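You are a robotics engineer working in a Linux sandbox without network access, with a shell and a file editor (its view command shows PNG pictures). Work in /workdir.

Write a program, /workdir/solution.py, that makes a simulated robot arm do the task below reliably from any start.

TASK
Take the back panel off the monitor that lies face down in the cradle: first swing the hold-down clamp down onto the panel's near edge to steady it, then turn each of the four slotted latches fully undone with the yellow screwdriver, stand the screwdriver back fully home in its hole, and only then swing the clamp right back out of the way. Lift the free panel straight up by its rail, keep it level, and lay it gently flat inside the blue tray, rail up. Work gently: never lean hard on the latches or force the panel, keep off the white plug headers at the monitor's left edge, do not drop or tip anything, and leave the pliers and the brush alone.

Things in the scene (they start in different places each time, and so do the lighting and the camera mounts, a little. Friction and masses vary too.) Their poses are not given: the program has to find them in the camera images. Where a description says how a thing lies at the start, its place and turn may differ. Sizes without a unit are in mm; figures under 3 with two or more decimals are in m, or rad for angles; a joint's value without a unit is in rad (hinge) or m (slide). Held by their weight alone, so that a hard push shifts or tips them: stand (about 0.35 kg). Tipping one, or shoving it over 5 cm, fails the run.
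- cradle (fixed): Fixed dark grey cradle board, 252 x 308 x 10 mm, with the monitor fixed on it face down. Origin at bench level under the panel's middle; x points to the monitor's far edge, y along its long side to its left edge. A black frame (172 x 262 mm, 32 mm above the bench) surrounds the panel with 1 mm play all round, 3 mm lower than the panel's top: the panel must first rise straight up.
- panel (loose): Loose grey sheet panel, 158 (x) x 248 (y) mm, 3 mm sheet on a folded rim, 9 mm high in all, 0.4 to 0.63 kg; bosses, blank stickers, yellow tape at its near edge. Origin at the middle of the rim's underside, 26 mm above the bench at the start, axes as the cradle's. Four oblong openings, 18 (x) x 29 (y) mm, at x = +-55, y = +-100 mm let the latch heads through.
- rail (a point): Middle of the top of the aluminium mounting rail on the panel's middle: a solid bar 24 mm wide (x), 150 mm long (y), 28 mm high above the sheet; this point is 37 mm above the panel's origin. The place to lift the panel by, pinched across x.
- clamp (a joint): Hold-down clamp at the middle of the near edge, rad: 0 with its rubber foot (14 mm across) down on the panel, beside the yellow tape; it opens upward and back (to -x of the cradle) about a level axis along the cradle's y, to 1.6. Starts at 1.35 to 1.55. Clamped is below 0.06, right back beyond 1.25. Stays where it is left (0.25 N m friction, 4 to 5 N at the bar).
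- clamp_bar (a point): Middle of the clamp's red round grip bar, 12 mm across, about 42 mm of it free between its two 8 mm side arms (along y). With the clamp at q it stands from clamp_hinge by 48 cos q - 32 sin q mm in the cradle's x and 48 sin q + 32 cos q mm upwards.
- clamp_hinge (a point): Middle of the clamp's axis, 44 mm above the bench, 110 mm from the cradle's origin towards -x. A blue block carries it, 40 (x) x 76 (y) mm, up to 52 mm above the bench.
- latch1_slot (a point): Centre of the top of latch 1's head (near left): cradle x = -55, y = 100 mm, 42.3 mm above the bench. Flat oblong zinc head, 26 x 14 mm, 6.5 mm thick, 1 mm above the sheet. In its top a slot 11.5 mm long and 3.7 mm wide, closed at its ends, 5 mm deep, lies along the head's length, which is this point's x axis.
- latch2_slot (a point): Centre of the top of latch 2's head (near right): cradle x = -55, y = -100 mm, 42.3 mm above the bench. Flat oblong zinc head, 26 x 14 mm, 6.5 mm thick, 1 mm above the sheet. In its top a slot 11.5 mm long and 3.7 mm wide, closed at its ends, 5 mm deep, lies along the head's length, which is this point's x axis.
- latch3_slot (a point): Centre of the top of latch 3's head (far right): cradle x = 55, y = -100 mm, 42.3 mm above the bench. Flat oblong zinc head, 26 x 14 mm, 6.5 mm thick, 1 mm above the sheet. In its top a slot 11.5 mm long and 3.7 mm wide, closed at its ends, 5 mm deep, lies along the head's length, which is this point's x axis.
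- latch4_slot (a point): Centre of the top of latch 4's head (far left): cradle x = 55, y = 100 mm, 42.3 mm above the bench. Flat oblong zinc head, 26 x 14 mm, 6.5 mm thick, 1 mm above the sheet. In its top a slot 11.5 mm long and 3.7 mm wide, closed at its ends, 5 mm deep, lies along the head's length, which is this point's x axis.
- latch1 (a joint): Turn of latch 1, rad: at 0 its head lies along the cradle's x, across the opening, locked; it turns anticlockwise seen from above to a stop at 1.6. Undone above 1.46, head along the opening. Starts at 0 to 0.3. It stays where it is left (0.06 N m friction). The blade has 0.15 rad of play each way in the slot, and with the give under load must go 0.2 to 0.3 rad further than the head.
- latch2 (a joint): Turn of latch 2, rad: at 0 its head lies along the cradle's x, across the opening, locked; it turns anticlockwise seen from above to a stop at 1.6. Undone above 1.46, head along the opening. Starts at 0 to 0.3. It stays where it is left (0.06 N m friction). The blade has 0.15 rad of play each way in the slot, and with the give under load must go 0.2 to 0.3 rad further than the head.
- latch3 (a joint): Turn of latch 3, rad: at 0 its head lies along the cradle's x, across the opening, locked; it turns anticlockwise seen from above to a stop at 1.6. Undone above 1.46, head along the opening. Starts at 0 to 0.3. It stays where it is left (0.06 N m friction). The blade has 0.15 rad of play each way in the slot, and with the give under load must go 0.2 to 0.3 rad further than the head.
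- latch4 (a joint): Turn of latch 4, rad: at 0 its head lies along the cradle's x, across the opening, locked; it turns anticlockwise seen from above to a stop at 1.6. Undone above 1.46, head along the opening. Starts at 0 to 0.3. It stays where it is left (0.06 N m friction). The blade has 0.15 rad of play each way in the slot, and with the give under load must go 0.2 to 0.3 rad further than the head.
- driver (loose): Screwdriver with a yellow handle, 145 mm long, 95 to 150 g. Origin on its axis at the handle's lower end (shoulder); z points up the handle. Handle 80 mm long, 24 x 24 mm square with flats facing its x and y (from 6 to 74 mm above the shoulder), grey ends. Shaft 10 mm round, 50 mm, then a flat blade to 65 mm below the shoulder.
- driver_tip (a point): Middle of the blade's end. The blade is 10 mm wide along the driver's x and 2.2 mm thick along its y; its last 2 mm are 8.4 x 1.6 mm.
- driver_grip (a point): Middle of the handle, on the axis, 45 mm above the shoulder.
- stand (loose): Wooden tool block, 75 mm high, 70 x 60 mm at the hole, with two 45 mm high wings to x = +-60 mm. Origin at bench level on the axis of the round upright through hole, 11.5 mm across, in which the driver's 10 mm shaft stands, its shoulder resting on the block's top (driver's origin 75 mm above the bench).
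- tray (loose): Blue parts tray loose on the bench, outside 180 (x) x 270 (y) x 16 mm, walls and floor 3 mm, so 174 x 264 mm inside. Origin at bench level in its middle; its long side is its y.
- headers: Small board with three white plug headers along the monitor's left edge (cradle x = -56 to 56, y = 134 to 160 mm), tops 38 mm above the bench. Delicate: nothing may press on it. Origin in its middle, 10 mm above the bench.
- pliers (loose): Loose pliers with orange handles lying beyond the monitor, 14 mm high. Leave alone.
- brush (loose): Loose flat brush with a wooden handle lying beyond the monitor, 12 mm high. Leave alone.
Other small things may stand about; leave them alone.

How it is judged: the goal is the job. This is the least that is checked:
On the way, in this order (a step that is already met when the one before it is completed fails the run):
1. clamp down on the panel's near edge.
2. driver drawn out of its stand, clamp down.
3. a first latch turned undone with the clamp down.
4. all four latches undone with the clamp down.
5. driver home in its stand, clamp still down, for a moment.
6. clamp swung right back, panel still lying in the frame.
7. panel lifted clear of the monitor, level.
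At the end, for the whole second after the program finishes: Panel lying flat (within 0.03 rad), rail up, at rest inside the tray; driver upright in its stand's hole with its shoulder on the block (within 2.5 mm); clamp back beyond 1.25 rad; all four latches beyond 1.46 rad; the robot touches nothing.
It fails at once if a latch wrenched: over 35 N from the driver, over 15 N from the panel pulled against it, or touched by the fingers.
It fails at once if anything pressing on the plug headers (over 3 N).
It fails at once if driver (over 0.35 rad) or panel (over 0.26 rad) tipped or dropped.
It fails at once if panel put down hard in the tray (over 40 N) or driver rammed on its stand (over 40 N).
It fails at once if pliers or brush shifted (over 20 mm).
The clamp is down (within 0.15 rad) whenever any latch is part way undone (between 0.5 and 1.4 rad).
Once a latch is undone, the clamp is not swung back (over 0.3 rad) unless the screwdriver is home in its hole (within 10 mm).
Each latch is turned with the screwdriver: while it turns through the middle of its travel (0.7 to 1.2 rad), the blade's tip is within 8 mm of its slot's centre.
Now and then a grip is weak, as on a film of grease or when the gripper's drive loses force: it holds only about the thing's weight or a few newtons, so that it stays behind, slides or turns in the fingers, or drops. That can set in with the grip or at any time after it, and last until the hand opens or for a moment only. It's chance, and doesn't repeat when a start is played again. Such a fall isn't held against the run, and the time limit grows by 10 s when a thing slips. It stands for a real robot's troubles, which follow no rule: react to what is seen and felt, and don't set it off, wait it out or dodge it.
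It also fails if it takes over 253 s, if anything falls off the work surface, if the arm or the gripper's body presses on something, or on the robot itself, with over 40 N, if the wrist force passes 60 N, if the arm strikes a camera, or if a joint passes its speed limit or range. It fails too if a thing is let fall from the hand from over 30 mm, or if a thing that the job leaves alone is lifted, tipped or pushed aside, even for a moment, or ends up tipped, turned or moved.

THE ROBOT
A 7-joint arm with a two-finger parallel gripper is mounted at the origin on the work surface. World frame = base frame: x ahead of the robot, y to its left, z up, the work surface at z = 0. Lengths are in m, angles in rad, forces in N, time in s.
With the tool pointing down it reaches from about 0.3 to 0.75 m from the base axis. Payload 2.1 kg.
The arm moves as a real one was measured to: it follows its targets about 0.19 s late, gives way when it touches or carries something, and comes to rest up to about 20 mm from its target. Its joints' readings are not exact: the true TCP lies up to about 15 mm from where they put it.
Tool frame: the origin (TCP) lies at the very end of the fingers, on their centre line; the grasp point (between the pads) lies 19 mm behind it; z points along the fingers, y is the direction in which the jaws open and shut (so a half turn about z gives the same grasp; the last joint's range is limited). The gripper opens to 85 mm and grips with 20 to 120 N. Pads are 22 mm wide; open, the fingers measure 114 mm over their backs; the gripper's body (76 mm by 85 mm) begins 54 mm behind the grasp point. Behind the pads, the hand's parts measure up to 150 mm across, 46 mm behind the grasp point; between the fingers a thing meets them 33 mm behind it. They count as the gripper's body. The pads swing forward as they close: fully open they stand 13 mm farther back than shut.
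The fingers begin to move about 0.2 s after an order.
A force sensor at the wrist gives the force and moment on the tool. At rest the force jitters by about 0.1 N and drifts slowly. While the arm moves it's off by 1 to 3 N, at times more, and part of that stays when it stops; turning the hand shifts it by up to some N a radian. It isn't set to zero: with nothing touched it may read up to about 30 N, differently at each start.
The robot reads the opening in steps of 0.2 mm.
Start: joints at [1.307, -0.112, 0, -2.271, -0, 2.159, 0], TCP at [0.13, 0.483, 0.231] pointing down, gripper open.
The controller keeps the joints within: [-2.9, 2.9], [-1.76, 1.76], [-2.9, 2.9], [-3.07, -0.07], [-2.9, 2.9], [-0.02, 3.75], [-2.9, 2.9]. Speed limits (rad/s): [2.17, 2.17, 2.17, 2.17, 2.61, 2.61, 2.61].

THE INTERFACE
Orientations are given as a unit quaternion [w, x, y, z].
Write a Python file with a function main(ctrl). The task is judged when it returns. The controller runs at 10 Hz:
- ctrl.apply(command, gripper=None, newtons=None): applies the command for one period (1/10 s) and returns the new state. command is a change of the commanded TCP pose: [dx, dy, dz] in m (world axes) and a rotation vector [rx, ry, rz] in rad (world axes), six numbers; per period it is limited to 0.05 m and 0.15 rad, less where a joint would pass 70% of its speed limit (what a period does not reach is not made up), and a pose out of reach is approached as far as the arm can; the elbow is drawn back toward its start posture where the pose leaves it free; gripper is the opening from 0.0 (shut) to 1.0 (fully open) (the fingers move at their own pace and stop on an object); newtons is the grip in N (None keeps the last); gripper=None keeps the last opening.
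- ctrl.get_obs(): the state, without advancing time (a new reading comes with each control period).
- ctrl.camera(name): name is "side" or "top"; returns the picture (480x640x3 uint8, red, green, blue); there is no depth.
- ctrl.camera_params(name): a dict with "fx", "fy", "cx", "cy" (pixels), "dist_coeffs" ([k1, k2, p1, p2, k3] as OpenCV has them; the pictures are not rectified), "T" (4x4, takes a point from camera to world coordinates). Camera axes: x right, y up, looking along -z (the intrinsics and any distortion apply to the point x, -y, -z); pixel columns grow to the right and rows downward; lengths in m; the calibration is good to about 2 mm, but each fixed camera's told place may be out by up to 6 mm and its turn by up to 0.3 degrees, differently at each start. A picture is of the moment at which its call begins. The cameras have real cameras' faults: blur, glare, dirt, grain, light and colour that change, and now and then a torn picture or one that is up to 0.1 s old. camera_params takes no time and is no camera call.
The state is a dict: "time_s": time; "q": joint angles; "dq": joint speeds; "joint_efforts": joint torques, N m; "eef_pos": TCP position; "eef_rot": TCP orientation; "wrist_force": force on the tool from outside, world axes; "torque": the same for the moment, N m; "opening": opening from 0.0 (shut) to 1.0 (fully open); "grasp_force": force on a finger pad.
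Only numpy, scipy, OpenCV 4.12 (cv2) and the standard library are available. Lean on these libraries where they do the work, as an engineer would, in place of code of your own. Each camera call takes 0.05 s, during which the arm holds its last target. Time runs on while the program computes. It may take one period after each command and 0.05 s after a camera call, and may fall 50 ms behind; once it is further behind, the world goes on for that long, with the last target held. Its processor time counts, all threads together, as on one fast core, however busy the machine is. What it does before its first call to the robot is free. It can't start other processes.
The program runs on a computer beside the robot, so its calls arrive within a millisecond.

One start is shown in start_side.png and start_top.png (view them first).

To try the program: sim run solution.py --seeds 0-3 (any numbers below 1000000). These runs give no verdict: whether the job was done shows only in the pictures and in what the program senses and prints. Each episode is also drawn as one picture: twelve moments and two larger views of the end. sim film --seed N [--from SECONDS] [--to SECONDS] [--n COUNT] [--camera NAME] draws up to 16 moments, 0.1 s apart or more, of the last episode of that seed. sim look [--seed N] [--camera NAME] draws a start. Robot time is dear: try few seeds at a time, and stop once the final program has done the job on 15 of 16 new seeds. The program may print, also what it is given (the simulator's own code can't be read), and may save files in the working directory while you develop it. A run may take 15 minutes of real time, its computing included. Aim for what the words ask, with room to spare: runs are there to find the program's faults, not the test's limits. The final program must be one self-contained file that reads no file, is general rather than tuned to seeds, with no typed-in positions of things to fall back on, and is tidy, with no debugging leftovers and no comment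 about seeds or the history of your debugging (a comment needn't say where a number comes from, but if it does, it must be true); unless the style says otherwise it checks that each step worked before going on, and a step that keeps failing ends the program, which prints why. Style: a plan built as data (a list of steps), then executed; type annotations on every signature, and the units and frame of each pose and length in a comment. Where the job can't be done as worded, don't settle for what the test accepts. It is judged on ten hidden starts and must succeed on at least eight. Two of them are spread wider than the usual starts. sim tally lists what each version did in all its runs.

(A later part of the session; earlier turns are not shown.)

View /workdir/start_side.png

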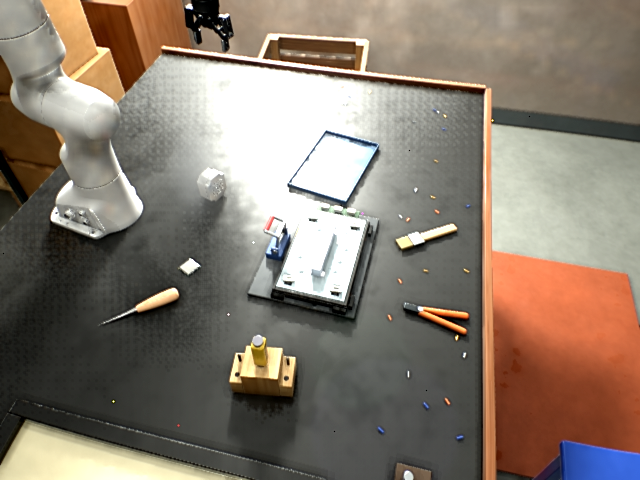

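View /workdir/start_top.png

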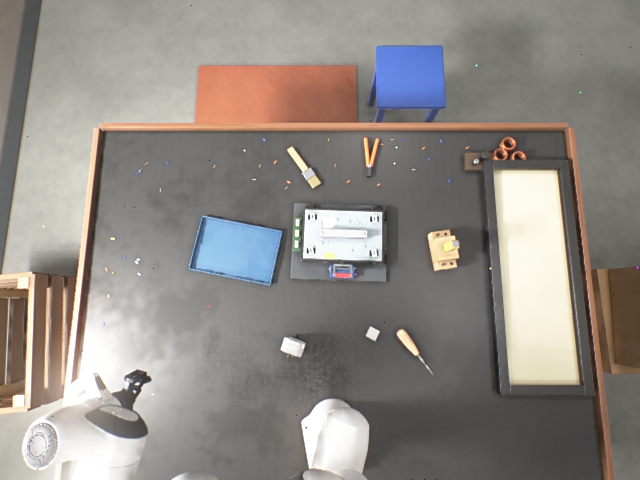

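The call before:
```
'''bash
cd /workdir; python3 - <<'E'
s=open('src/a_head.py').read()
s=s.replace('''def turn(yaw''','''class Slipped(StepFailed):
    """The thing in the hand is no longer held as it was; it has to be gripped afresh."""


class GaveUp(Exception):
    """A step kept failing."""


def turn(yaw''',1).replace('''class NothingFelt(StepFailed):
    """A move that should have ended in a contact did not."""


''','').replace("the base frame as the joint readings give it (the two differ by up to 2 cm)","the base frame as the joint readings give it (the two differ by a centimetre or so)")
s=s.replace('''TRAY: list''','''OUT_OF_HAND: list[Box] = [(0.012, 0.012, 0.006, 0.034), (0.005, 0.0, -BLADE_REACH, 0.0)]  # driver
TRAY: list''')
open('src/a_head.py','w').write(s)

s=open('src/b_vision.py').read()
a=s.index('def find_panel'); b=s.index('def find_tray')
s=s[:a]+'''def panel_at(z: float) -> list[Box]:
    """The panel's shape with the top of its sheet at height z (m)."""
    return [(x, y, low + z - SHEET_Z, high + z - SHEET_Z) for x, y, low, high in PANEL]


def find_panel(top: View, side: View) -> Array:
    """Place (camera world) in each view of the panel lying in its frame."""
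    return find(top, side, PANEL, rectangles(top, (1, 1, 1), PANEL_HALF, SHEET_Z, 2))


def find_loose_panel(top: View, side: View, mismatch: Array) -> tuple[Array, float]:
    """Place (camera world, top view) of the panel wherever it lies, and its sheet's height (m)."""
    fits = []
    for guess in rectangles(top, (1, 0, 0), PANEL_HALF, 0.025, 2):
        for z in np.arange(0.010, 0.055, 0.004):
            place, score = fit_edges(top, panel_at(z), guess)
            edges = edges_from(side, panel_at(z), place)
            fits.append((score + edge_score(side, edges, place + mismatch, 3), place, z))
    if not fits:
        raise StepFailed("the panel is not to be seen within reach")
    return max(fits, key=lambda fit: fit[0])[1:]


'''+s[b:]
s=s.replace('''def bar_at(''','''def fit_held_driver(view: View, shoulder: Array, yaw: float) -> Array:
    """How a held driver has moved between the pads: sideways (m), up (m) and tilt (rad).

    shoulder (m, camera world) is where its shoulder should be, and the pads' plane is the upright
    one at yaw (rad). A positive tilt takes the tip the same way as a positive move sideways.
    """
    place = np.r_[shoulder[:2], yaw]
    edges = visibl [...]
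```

```text
seed 8: stopped at 252.23 s: the program stopped with an error, or used up its computing time (252.23 s, 6.48 s of it while the program computed)
  peaks (forces smoothed over 0.04 s; joint_speed as a share of its limit): {'wrist_N': 16.81, 'joint_speed': 0.53}
  printed:
    Traceback (most recent call last):
      File "/workdir/try.py", line 1099, in main
        save()
        ~~~~^^
      File "/workdir/try.py", line 1090, in save
        pickle.dump((LOG,IM,P),open(f'/workdir/d/run{k}.pkl','wb')); print('log',k)
        ~~~~~~~~~~~^^^^^^^^^^^^^^^^^^^^^^^^^^^^^^^^^^^^^^^^^^^^^^^^
    OSError: [Errno 27] File too large
       [0.0] [[0.563, 0.047, 0.32], [0.566, 0.035, 0.293]] [0.537, -0.415, -0.167] [0.548, 0.376, -1.606] 0.488
       [8.9] feel [-0.0, -0.0, -1.0] [47.093, 0.371, 34.076] [-1.391, 0.405, 5.872]
       [11.8] feel [-1.0, -0.0, -0.0] [23.721, 0.051, 54.296] [2.791, 0.263, -1.186]
       [16.0] feel [1.0, 0.0, 0.0] [-22.573, -0.021, 54.345] [-2.351, -1.066, 1.146]
       [20.4] feel [-0.0, -1.0, -0.0] [0.274, 92.017, 52.876] [-0.334, 2.17, 0.284]
       [20.8] cradle [-0.775, 3.416, 0.0] -0.924
       [29.8] clamp True [-80.285, -0.244, 65.941] [-14.29, -4.035, 6.017]
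       [40.3] grip 24.455 93.085 [0.08, 0.221, 0.599] [0.436, -0.29, 0.228]
       [41.2] proof [-0.143, 0.166, -0.177]
       [44.5] lifted 24.455 [0.027, -0.083, -1.359]
       [50.7] feel [-0.0, -0.0, -1.0] [0.506, 49.468, 63.052] [-0.141, 0.153, 2.63]
       [55.1] feel [-1.0, -0.0, -0.0] [15.498, 49.484, 55.032] [1.833, 0.443, -0.643]
       [59.4] feel [1.0, 0.0, 0.0] [-16.501, 50.313, 53.371] [-1.695, -0.661, 1.061]
       [63.7] feel [-0.0, -1.0, -0.0] [0.009, 74.011, 53.153] [-0.654, 1.605, 0.385]
       [64.1] tool [0.646, -0.901, 100.045] width 31.998
       [67.7] land 1 [1.77, -3.401, 0.103] [0.0, 0.0, 0.0]
       [69.1] in [-0.039, 0.182, -1.213] [0.677, 0.03, 0.222]
       [69.8] seated 3 [0.237, 1.058, -5.061] 5.164 [-0.881, -1.984, 3.889]
       [73.7] turned 1.894 0.04 [-1.028, 0.857, -5.043] 5.146
       [79.4] land 4 [1.507, -2.286, 0.052] [0.215, 0.718, 0.0]
       [80.7] in [-0.559, 1.209, -1.943] [-0.011, -0.101, 0.206]
       [81.2] seated 1 [-2.334, 1.24, -4.953] 5.005 [1.936, -0.475, 0.993]
       [85.4] turned 1.87 0.035 [-2.174, -0.27, -5.223] 5.275
       [91.4] land 3 [1.246, -2.263, 0.06] [-0.588, 1.122, 0.0]
       [93.3] in [-1.757, 0.953, -2.941] [2.039, -0.981, 0.836]
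       [93.9] seated 2 [-1.502, 1.196, -5.162] 5.222 [1.018, -0.966, 4.942]
       [97.9] turned 1.891 0.049 [-1.396, -0.251, -5.23] 5.29
       [103.7] land 2 [0.266, -2.519, 0.074] [-1.208, 1.13, 0.0]
       [105.0] in [-2.33, 1.22, -2.644] [0.97, -1.009, 4.0]
       [106.0] seated 6 [-0.219, 1.159, -4.969] 5.043 [1.023, -1.914, 0.813]
       [110.2] turned 1.878 0.038 [-1.036, 0.245, -5.073] 5.147
       [120.9] stow [0.235, -0.16, -0.072] [-0.367, 0.203, 1.935]
       [129.6] grip 10.946 22.102 [0.315, -0.322, 1.263] [-62.164, -0.478, 63.939]
       [133.3] clamp False [-137.091, -0.638, 87.028] [-1.473, 0.286, 16.979]
       [135.3] clamp seen 1.64
       [141.0] grip 21.66 109.759 [-1.599, 0.65, 1.434] [0.321, 0.29, -0.177]
       [144.6] lifted 21.66 [0.032, 0.25, -4.433] [0.021, 0.069, -0.016]
       [154.2] down [-0.018, -0.065, -0.03] [-0.493, -0.75, 5.871] [-0.278, 0.516, 0.002]
       [159.0] panel [0.549, 0.376, -1.604] 0.014 [1.145, -11.513, 1.272] [-13.824, 328.894, -1924.122]
    159 s, lay the panel in the tray: the panel does not lie inside the tray
       [161.8] panel [0.549, 0.376, -1.604] 0.014 [1.116, -11.483, 1.187] [-13.824, 328.894, -1924.122]
       [174.4] grip 21.66 109.742 [-0.054, 0.375, 0.299] [0.494, 0.494, 0.408]
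       [178.4] lifted 21.66 [0.049, 0.018, -4.244] [-0.02, 0.004, 0.001]
       [184.8] down [0.812, 0.696, 12.839] [0.039, -0.488, 4.503] [0.19, 0.055, 0.048]
       [189.5] panel [0.548, 0.388, -1.608] 0.022 [-10.804, 10.011, 9.634] [-14.787, 340.832, -1928.46]
    190 s, lay the panel in the tray: the panel does not lie inside the tray
       [192.3] panel [0.548, 0.388, -1.608] 0.022 [-10.847, 9.93, 11.065] [-14.787, 340.832, -1928.46]
       [204.8] grip 21.893 108.023 [0.173, 0.163, 0.137] [1.043, 0.957, 1.447]
       [208.7] lifted 21.893 [0.111, 0.241, -4.545] [-0.011, 0.024, 0.014]
       [214.9] down [1.106, 0.474, 16.442] [-1.048, 0.159, 4.768] [-0.259, -0.247, -0.01]
       [219.6] panel [0.561, 0.376, -1.584] 0.026 [8.788, 2.505, 21.783] [-2.02, 328.814, -1903.981]
    220 s, lay the panel in the tray: the panel does not lie inside the tray
       [222.4] panel [0.562, 0.377, -1.584] 0.022 [8.879, 3.467, 20.5] [-1.43, 329.924, -1904.186]
       [235.2] grip 21.66 109.409 [-0.344, -0.365, -0.025] [0.272, 0.526, 0.217]
       [239.1] lifted 21.66 [0.041, 0.019, -4.312] [-0.027, -0.001, -0.014]
       [245.9] down [-0.096, -0.014, 5.931] [0.605, 0.461, 4.496] [0.151, 0.385, -0.031]
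       [250.7] panel [0.552, 0.373, -1.603] 0.014 [3.855, -12.027, 3.785] [-11.453, 326.64, -1923.128]
    251 s, lay the panel in the tray: the panel does not lie inside the tray
    Stopped: could not lay the panel in the tray: the panel does not lie inside the tray.
seed 9: stopped at 253.01 s: out of time (253.01 s, 5.17 s of it while the program computed)
  peaks (forces smoothed over 0.04 s; joint_speed as a share of its limit): {'wrist_N': 15.84, 'joint_speed': 0.51}
  printed:
       [0.0] [[0.643, -0.011, 0.01], [0.631, -0.01, 0.023]] [0.568, -0.329, -0.014] [0.456, 0.393, 0.353] 0.51
       [9.2] feel [-0.0, -0.0, -1.0] [47.468, -0.041, 34.263] [-1.406, 0.617, 6.554]
       [12.4] feel [-1.0, -0.0, -0.0] [19.648, 0.046, 54.28] [3.573, -0.065, -1.307]
       [16.7] feel [1.0, 0.0, 0.0] [-26.595, 0.102, 54.095] [-3.751, -0.207, 1.694]
       [21.5] feel [-0.0, -1.0, -0.0] [0.575, 84.505, 53.883] [0.594, 2.336, -0.31]
       [21.9] cradle [-6.941, -0.231, 0.0] -0.737
       [30.8] clamp True [-80.387, -0.4, 63.948] [-15.236, -1.017, -2.11]
       [41.5] grip 23.989 94.271 [0.135, -0.269, -1.274] [1.027, -1.014, 0.327]
       [42.4] proof [-0.153, 0.052, -0.231]
       [45.7] lifted 23.989 [0.013, -0.121, -1.247]
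       [51.0] feel [-0.0, -0.0, -1.0] [0.424, 49.952, 63.204] [-0.252, 0.227, 2.195]
       [55.2] feel [-1.0, -0.0, -0.0] [17.048, 50.076, 54.609] [1.75, -0.065, -0.302]
       [59.5] feel [1.0, 0.0, 0.0] [-14.847, 49.903, 53.546] [-1.897, -0.495, 0.446]
       [63.8] feel [-0.0, -1.0, -0.0] [0.765, 75.649, 54.352] [-0.176, 2.08, 0.004]
       [64.2] tool [-1.189, 0.481, 100.208] width 31.895
       [67.9] land 1 [1.776, -3.337, -0.056] [0.0, -0.0, 0.0]
       [69.6] in [-3.143, -0.026, -3.298] [1.943, -1.96, -0.049]
       [70.1] seated 1 [-2.716, -0.333, -5.135] 5.079 [0.805, -0.947, 3.157]
       [74.3] turned 1.87 0.108 [-0.849, -1.28, -5.246] 5.19
       [80.0] land 4 [-0.757, -3.067, 0.156] [-2.265, 0.189, 0.0]
       [81.5] in [-3.511, -0.46, -2.412] [1.251, -0.219, 3.893]
       [82.3] seated 4 [-0.333, -0.18, -5.09] 5.247 [-0.829, -0.603, 4.578]
       [86.3] turned 1.877 0.11 [-0.754, 0.811, -5.198] 5.355
       [92.2] land 3 [0.53, -3.113, 0.123] [-0.918, -0.101, 0.0]
       [94.1] in [-1.53, -0.225, -3.397] [1.003, 0.004, -0.579]
       [94.6] seated 1 [-0.983, 0.07, -5.016] 5.139 [0.355, -0.897, 3.178]
       [98.8] turned 1.87 0.109 [0.411, -0.145, -5.183] 5.306
       [104.8] land 2 [0.779, -3.925, -0.047] [-0.944, -0.3, 0.0]
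       [106.3] in [-2.068, -0.588, -2.516] [1.029, -1.309, 4.033]
       [107.7] seated 10 [-1.707, -1.142, -4.812] 4.765 [1.94, -0.069, 0.074]
       [112.1] turned 1.881 0.109 [0.456, -1.599, -5.231] 5.184
       [122.3] stow [0.634, -0.227, -0.321] [-0.354, 0.493, 3.189]
       [131.2] grip 10.946 21.966 [-0.175, -0.112, -1.493] [-61.968, -0.259, 63.677]
       [135.0] clamp False [-135.934, -0.663, 88.157] [1.788, -0.97, 13.192]
       [137.0] clamp seen 1.58
       [142.6] grip 21.66 110.217 [-1.44, 0.739, 1.326] [0.663, 0.336, -0.014]
       [146.2] lifted 21.66 [-0.145, -0.509, -4.826] [0.005, 0.041, 0.01]
       [157.8] down [-0.225, -0.061, 0.347] [0.707, 0.498, 5.029] [-0.118, 0.068, 0.031]
       [162.3] panel [0.456, 0.394, 0.353] 0.014 [-6.168, -12.876, 2.144] [-186.232, 405.373, 343.842]
    162 s, lay the panel in the tray: the panel does not lie inside the tray
       [165.0] panel [0.456, 0.394, 0.354] 0.014 [-6.026, -12.95, 1.875] [-186.115, 405.358, 344.376]
       [178.0] grip 21.66 109.657 [0.026, 0.058, -1.846] [-0.15, 0.148, -0.409]
       [182.0] lifted 21.66 [-0.122, -0.08, -5.297] [-0.031, -0.012, 0.015]
       [188.4] down [0.449, 0.23, 12.442] [-0.77, -0.398, 5.791] [-0.183, 0.197, 0.023]
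       [192.9] panel [0.463, 0.407, 0.358] 0.026 [3.685, 13.726, 34.525] [-179.23, 417.799, 348.837]
    193 s, lay the panel in the tray: the panel does not lie inside the tray
       [195.4] panel [0.463, 0.407, 0.358] 0.026 [5.775, 14.607, 4.989] [-179.145, 417.928, 348.118]
       [208.4] grip 21.66 108.808 [-0.132, 0.269, -1.73] [-0.025, 0.32, -0.227]
       [212.2] lifted 21.66 [0.13, -0.012, -5.128] [-0.015, 0.006, -0.004]
       [219.7] down [-0.142, -0.155, 0.392] [-0.427, 0.035, 6.329] [-0.636, 0.363, -0.029]
       [224.2] panel [0.458, 0.393, 0.36] 0.014 [-7.571, -8.113, 2.678] [-184.417, 403.934, 350.183]
    224 s, lay the panel in the tray: the panel does not lie inside the tray
       [226.8] panel [0.458, 0.393, 0.36] 0.014 [-5.826, -13.586, -2.053] [-184.312, 403.849, 350.181]
       [239.6] grip 21.66 109.731 [-0.186, -0.439, -0.996] [-0.181, 0.235, -0.374]
       [243.6] lifted 21.66 [0.089, 0.153, -5.134] [-0.032, 0.003, -0.002]
       [250.0] down [0.587, 0.235, 12.407] [-0.23, -0.256, 5.403] [-0.124, 0.079, 0.025]
seed 10: stopped at 250.22 s: the program stopped with an error, or used up its computing time (250.22 s, 6.17 s of it while the program computed)
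  peaks (forces smoothed over 0.04 s; joint_speed as a share of its limit): {'wrist_N': 16.07, 'joint_speed': 0.5}
  printed:
    Traceback (most recent call last):
      File "/workdir/try.py", line 1099, in main
        save()
        ~~~~^^
      File "/workdir/try.py", line 1090, in save
        pickle.dump((LOG,IM,P),open(f'/workdir/d/run{k}.pkl','wb')); print('log',k)
        ~~~~~~~~~~~^^^^^^^^^^^^^^^^^^^^^^^^^^^^^^^^^^^^^^^^^^^^^^^^
    OSError: [Errno 27] File too large
       [0.0] [[0.588, -0.076, -0.446], [0.586, -0.066, -0.441]] [0.428, -0.418, 0.215] [0.619, 0.367, -1.382] 0.738
       [8.9] feel [-0.0, -0.0, -1.0] [47.738, -1.145, 34.114] [-2.344, -0.297, 6.74]
       [11.6] feel [-1.0, -0.0, -0.0] [25.932, 0.357, 54.115] [2.028, -1.12, -0.785]
       [15.9] feel [1.0, 0.0, 0.0] [-20.37, 0.087, 54.424] [-2.495, 1.204, 1.05]
       [20.8] feel [-0.0, -1.0, -0.0] [0.51, 84.178, 53.971] [1.763, 2.235, -0.179]
       [21.2] cradle [1.754, 0.863, 0.0] -0.886
       [30.0] clamp True [-80.208, 1.101, 66.779] [-9.5, 10.7, 4.668]
       [39.5] grip 22.825 97.687 [0.041, 0.069, -1.176] [0.311, -0.305, -0.196]
       [40.4] proof [0.104, 0.333, -0.225]
       [43.7] lifted 22.825 [0.286, -0.375, -1.294]
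       [49.4] feel [-0.0, -0.0, -1.0] [0.489, 49.705, 62.606] [-0.315, -0.111, 2.606]
       [53.5] feel [-1.0, -0.0, -0.0] [17.986, 50.205, 54.565] [1.612, -0.642, -0.37]
       [57.7] feel [1.0, 0.0, 0.0] [-14.739, 49.637, 53.475] [-2.093, 1.169, 0.758]
       [62.0] feel [-0.0, -1.0, -0.0] [0.43, 75.422, 54.216] [0.926, 1.779, -0.144]
       [62.4] tool [-1.667, 0.177, 99.607] width 32.725
       [66.1] land 1 [1.763, -3.145, 0.003] [-0.0, -0.0, 0.0]
       [67.8] in [-2.013, -0.122, -2.531] [0.432, -0.674, 0.167]
       [68.3] seated 1 [-2.107, 0.229, -5.106] 5.109 [0.066, -1.424, 3.973]
       [72.5] turned 1.87 0.011 [-0.891, -0.554, -5.169] 5.172
       [78.3] land 4 [-0.557, -2.522, 0.107] [-1.748, 0.495, 0.0]
       [79.8] in [-2.87, -0.552, -2.743] [0.727, -0.209, 3.181]
       [80.7] seated 5 [-0.762, -0.341, -5.045] 5.152 [-0.601, 0.617, 4.373]
       [84.8] turned 1.878 0.003 [-0.915, -0.279, -5.174] 5.281
       [90.7] land 3 [0.331, -3.116, 0.081] [-1.27, -0.048, 0.0]
       [92.5] in [-2.851, -0.789, -2.417] [1.192, -1.557, 2.355]
       [93.4] seated 5 [-0.87, -0.273, -4.935] 5.017 [0.344, -0.157, 1.391]
       [97.5] turned 1.878 0.014 [-0.507, -0.327, -5.209] 5.29
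       [103.3] land 2 [0.001, -3.349, 0.096] [-1.02, -0.19, 0.0]
       [104.4] in [-1.603, -1.027, -1.564] [-0.393, 0.015, 0.368]
       [105.1] seated 3 [-0.608, -0.328, -5.041] 5.137 [-0.19, -0.006, 3.548]
       [109.0] turned 1.894 0.01 [-0.324, -0.376, -5.065] 5.161
       [119.3] stow [0.321, -0.318, 0.26] [-0.211, 0.647, 2.62]
       [127.0] grip 11.179 22.246 [-0.447, 0.2, 1.273] [-62.118, -0.477, 63.893]
       [130.7] clamp False [-136.083, -0.184, 87.66] [-2.248, -6.309, 14.399]
       [132.7] clamp seen 1.6
       [138.5] grip 21.66 109.905 [-0.167, 0.175, -0.031] [0.433, 0.265, -0.104]
       [142.1] lifted 21.66 [-0.327, -0.237, -6.034] [-0.004, 0.042, -0.028]
       [152.6] down [0.022, -0.015, 0.18] [-0.66, -0.569, 7.057] [-0.384, 0.497, 0.007]
       [157.6] panel [0.621, 0.366, -1.38] 0.014 [3.843, -10.591, 1.064] [32.795, 441.331, -933.806]
    158 s, lay the panel in the tray: the panel does not lie inside the tray
       [160.2] panel [0.62, 0.366, -1.38] 0.014 [3.748, -10.599, 1.24] [32.679, 441.322, -933.83]
       [173.3] grip 21.66 110.697 [-0.733, 0.017, 0.249] [0.451, 0.543, 0.499]
       [177.3] lifted 21.66 [0.188, 0.261, -6.074] [-0.011, -0.025, 0.003]
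       [183.6] down [0.878, 0.513, 13.308] [-0.283, -0.315, 6.418] [0.437, 0.265, 0.06]
       [188.6] panel [0.619, 0.377, -1.385] 0.014 [-11.948, 8.368, -1.364] [30.732, 452.852, -938.606]
    189 s, lay the panel in the tray: the panel does not lie inside the tray
       [191.4] panel [0.618, 0.376, -1.385] 0.018 [-12.845, 7.367, -2.512] [29.907, 451.848, -939.517]
       [203.8] grip 21.66 108.699 [0.014, -0.275, 0.984] [1.016, 0.756, 1.538]
       [207.7] lifted 21.66 [-0.25, -0.033, -6.025] [-0.031, -0.018, -0.013]
       [214.0] down [2.813, 1.075, 15.86] [-1.433, -0.281, 7.122] [-0.383, -0.465, -0.084]
       [218.9] panel [0.635, 0.369, -1.353] 0.018 [9.638, -9.679, 5.938] [46.775, 444.565, -907.379]
    219 s, lay the panel in the tray: the panel does not lie inside the tray
       [221.6] panel [0.635, 0.369, -1.353] 0.018 [9.627, -9.653, 7.068] [46.727, 444.66, -906.861]
       [234.0] grip 21.66 109.617 [-0.526, -0.312, 0.374] [0.547, 0.452, 0.658]
       [237.9] lifted 21.66 [-0.256, -0.223, -6.108] [-0.011, -0.015, -0.008]
       [243.8] down [0.008, -0.193, 18.643] [-0.03, -1.522, 1.003] [-0.3, -0.098, -0.097]
       [248.8] panel [0.62, 0.372, -1.367] 0.014 [-8.594, -13.36, -0.733] [32.029, 447.473, -921.269]
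    249 s, lay the panel in the tray: the panel does not lie inside the tray
    Stopped: could not lay the panel in the tray: the panel does not lie inside the tray.
seed 11: ran (54.38 s, 1.18 s of it while the program computed)
  peaks (forces smoothed over 0.04 s; joint_speed as a share of its limit): {'wrist_N': 46.95, 'joint_speed': 0.5}
  printed:
       [0.0] [[0.576, -0.114, -0.455], [0.583, -0.114, -0.453]] [0.345, -0.251, 1.482] [0.407, 0.264, -0.876] 1.482
       [9.1] feel [-0.0, -0.0, -1.0] [47.779, -1.085, 34.106] [-1.495, -0.844, 5.753]
       [11.8] feel [-1.0, -0.0, -0.0] [27.419, 0.065, 54.24] [2.555, -1.299, -1.355]
       [16.1] feel [1.0, 0.0, 0.0] [-18.846, 0.347, 54.334] [-2.788, 1.62, 1.842]
       [20.7] feel [-0.0, -1.0, -0.0] [0.778, 87.866, 53.86] [1.187, 2.193, -0.541]
       [21.1] cradle [7.311, 0.698, 0.0] -0.894
       [29.9] clamp True [-80.403, 0.648, 65.188] [-12.011, 9.515, 0.017]
    38 s, draw the driver: the hand ran into something
    43 s, draw the driver: poor grip (0.0 mm, 23 N)
    44 s, draw the driver: the hand ran into something
    53 s, draw the driver: poor grip (0.0 mm, 0 N)
    Stopped: could not draw the driver: poor grip (0.0 mm, 0 N).
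    log 5
seed 8 drawn, picture: /workdir/pics/film_22_8.png
seed 9 drawn, picture: /workdir/pics/film_22_9.png
seed 10 drawn, picture: /workdir/pics/film_22_10.png
seed 11 drawn, picture: /workdir/pics/film_22_11.png
4 run
```

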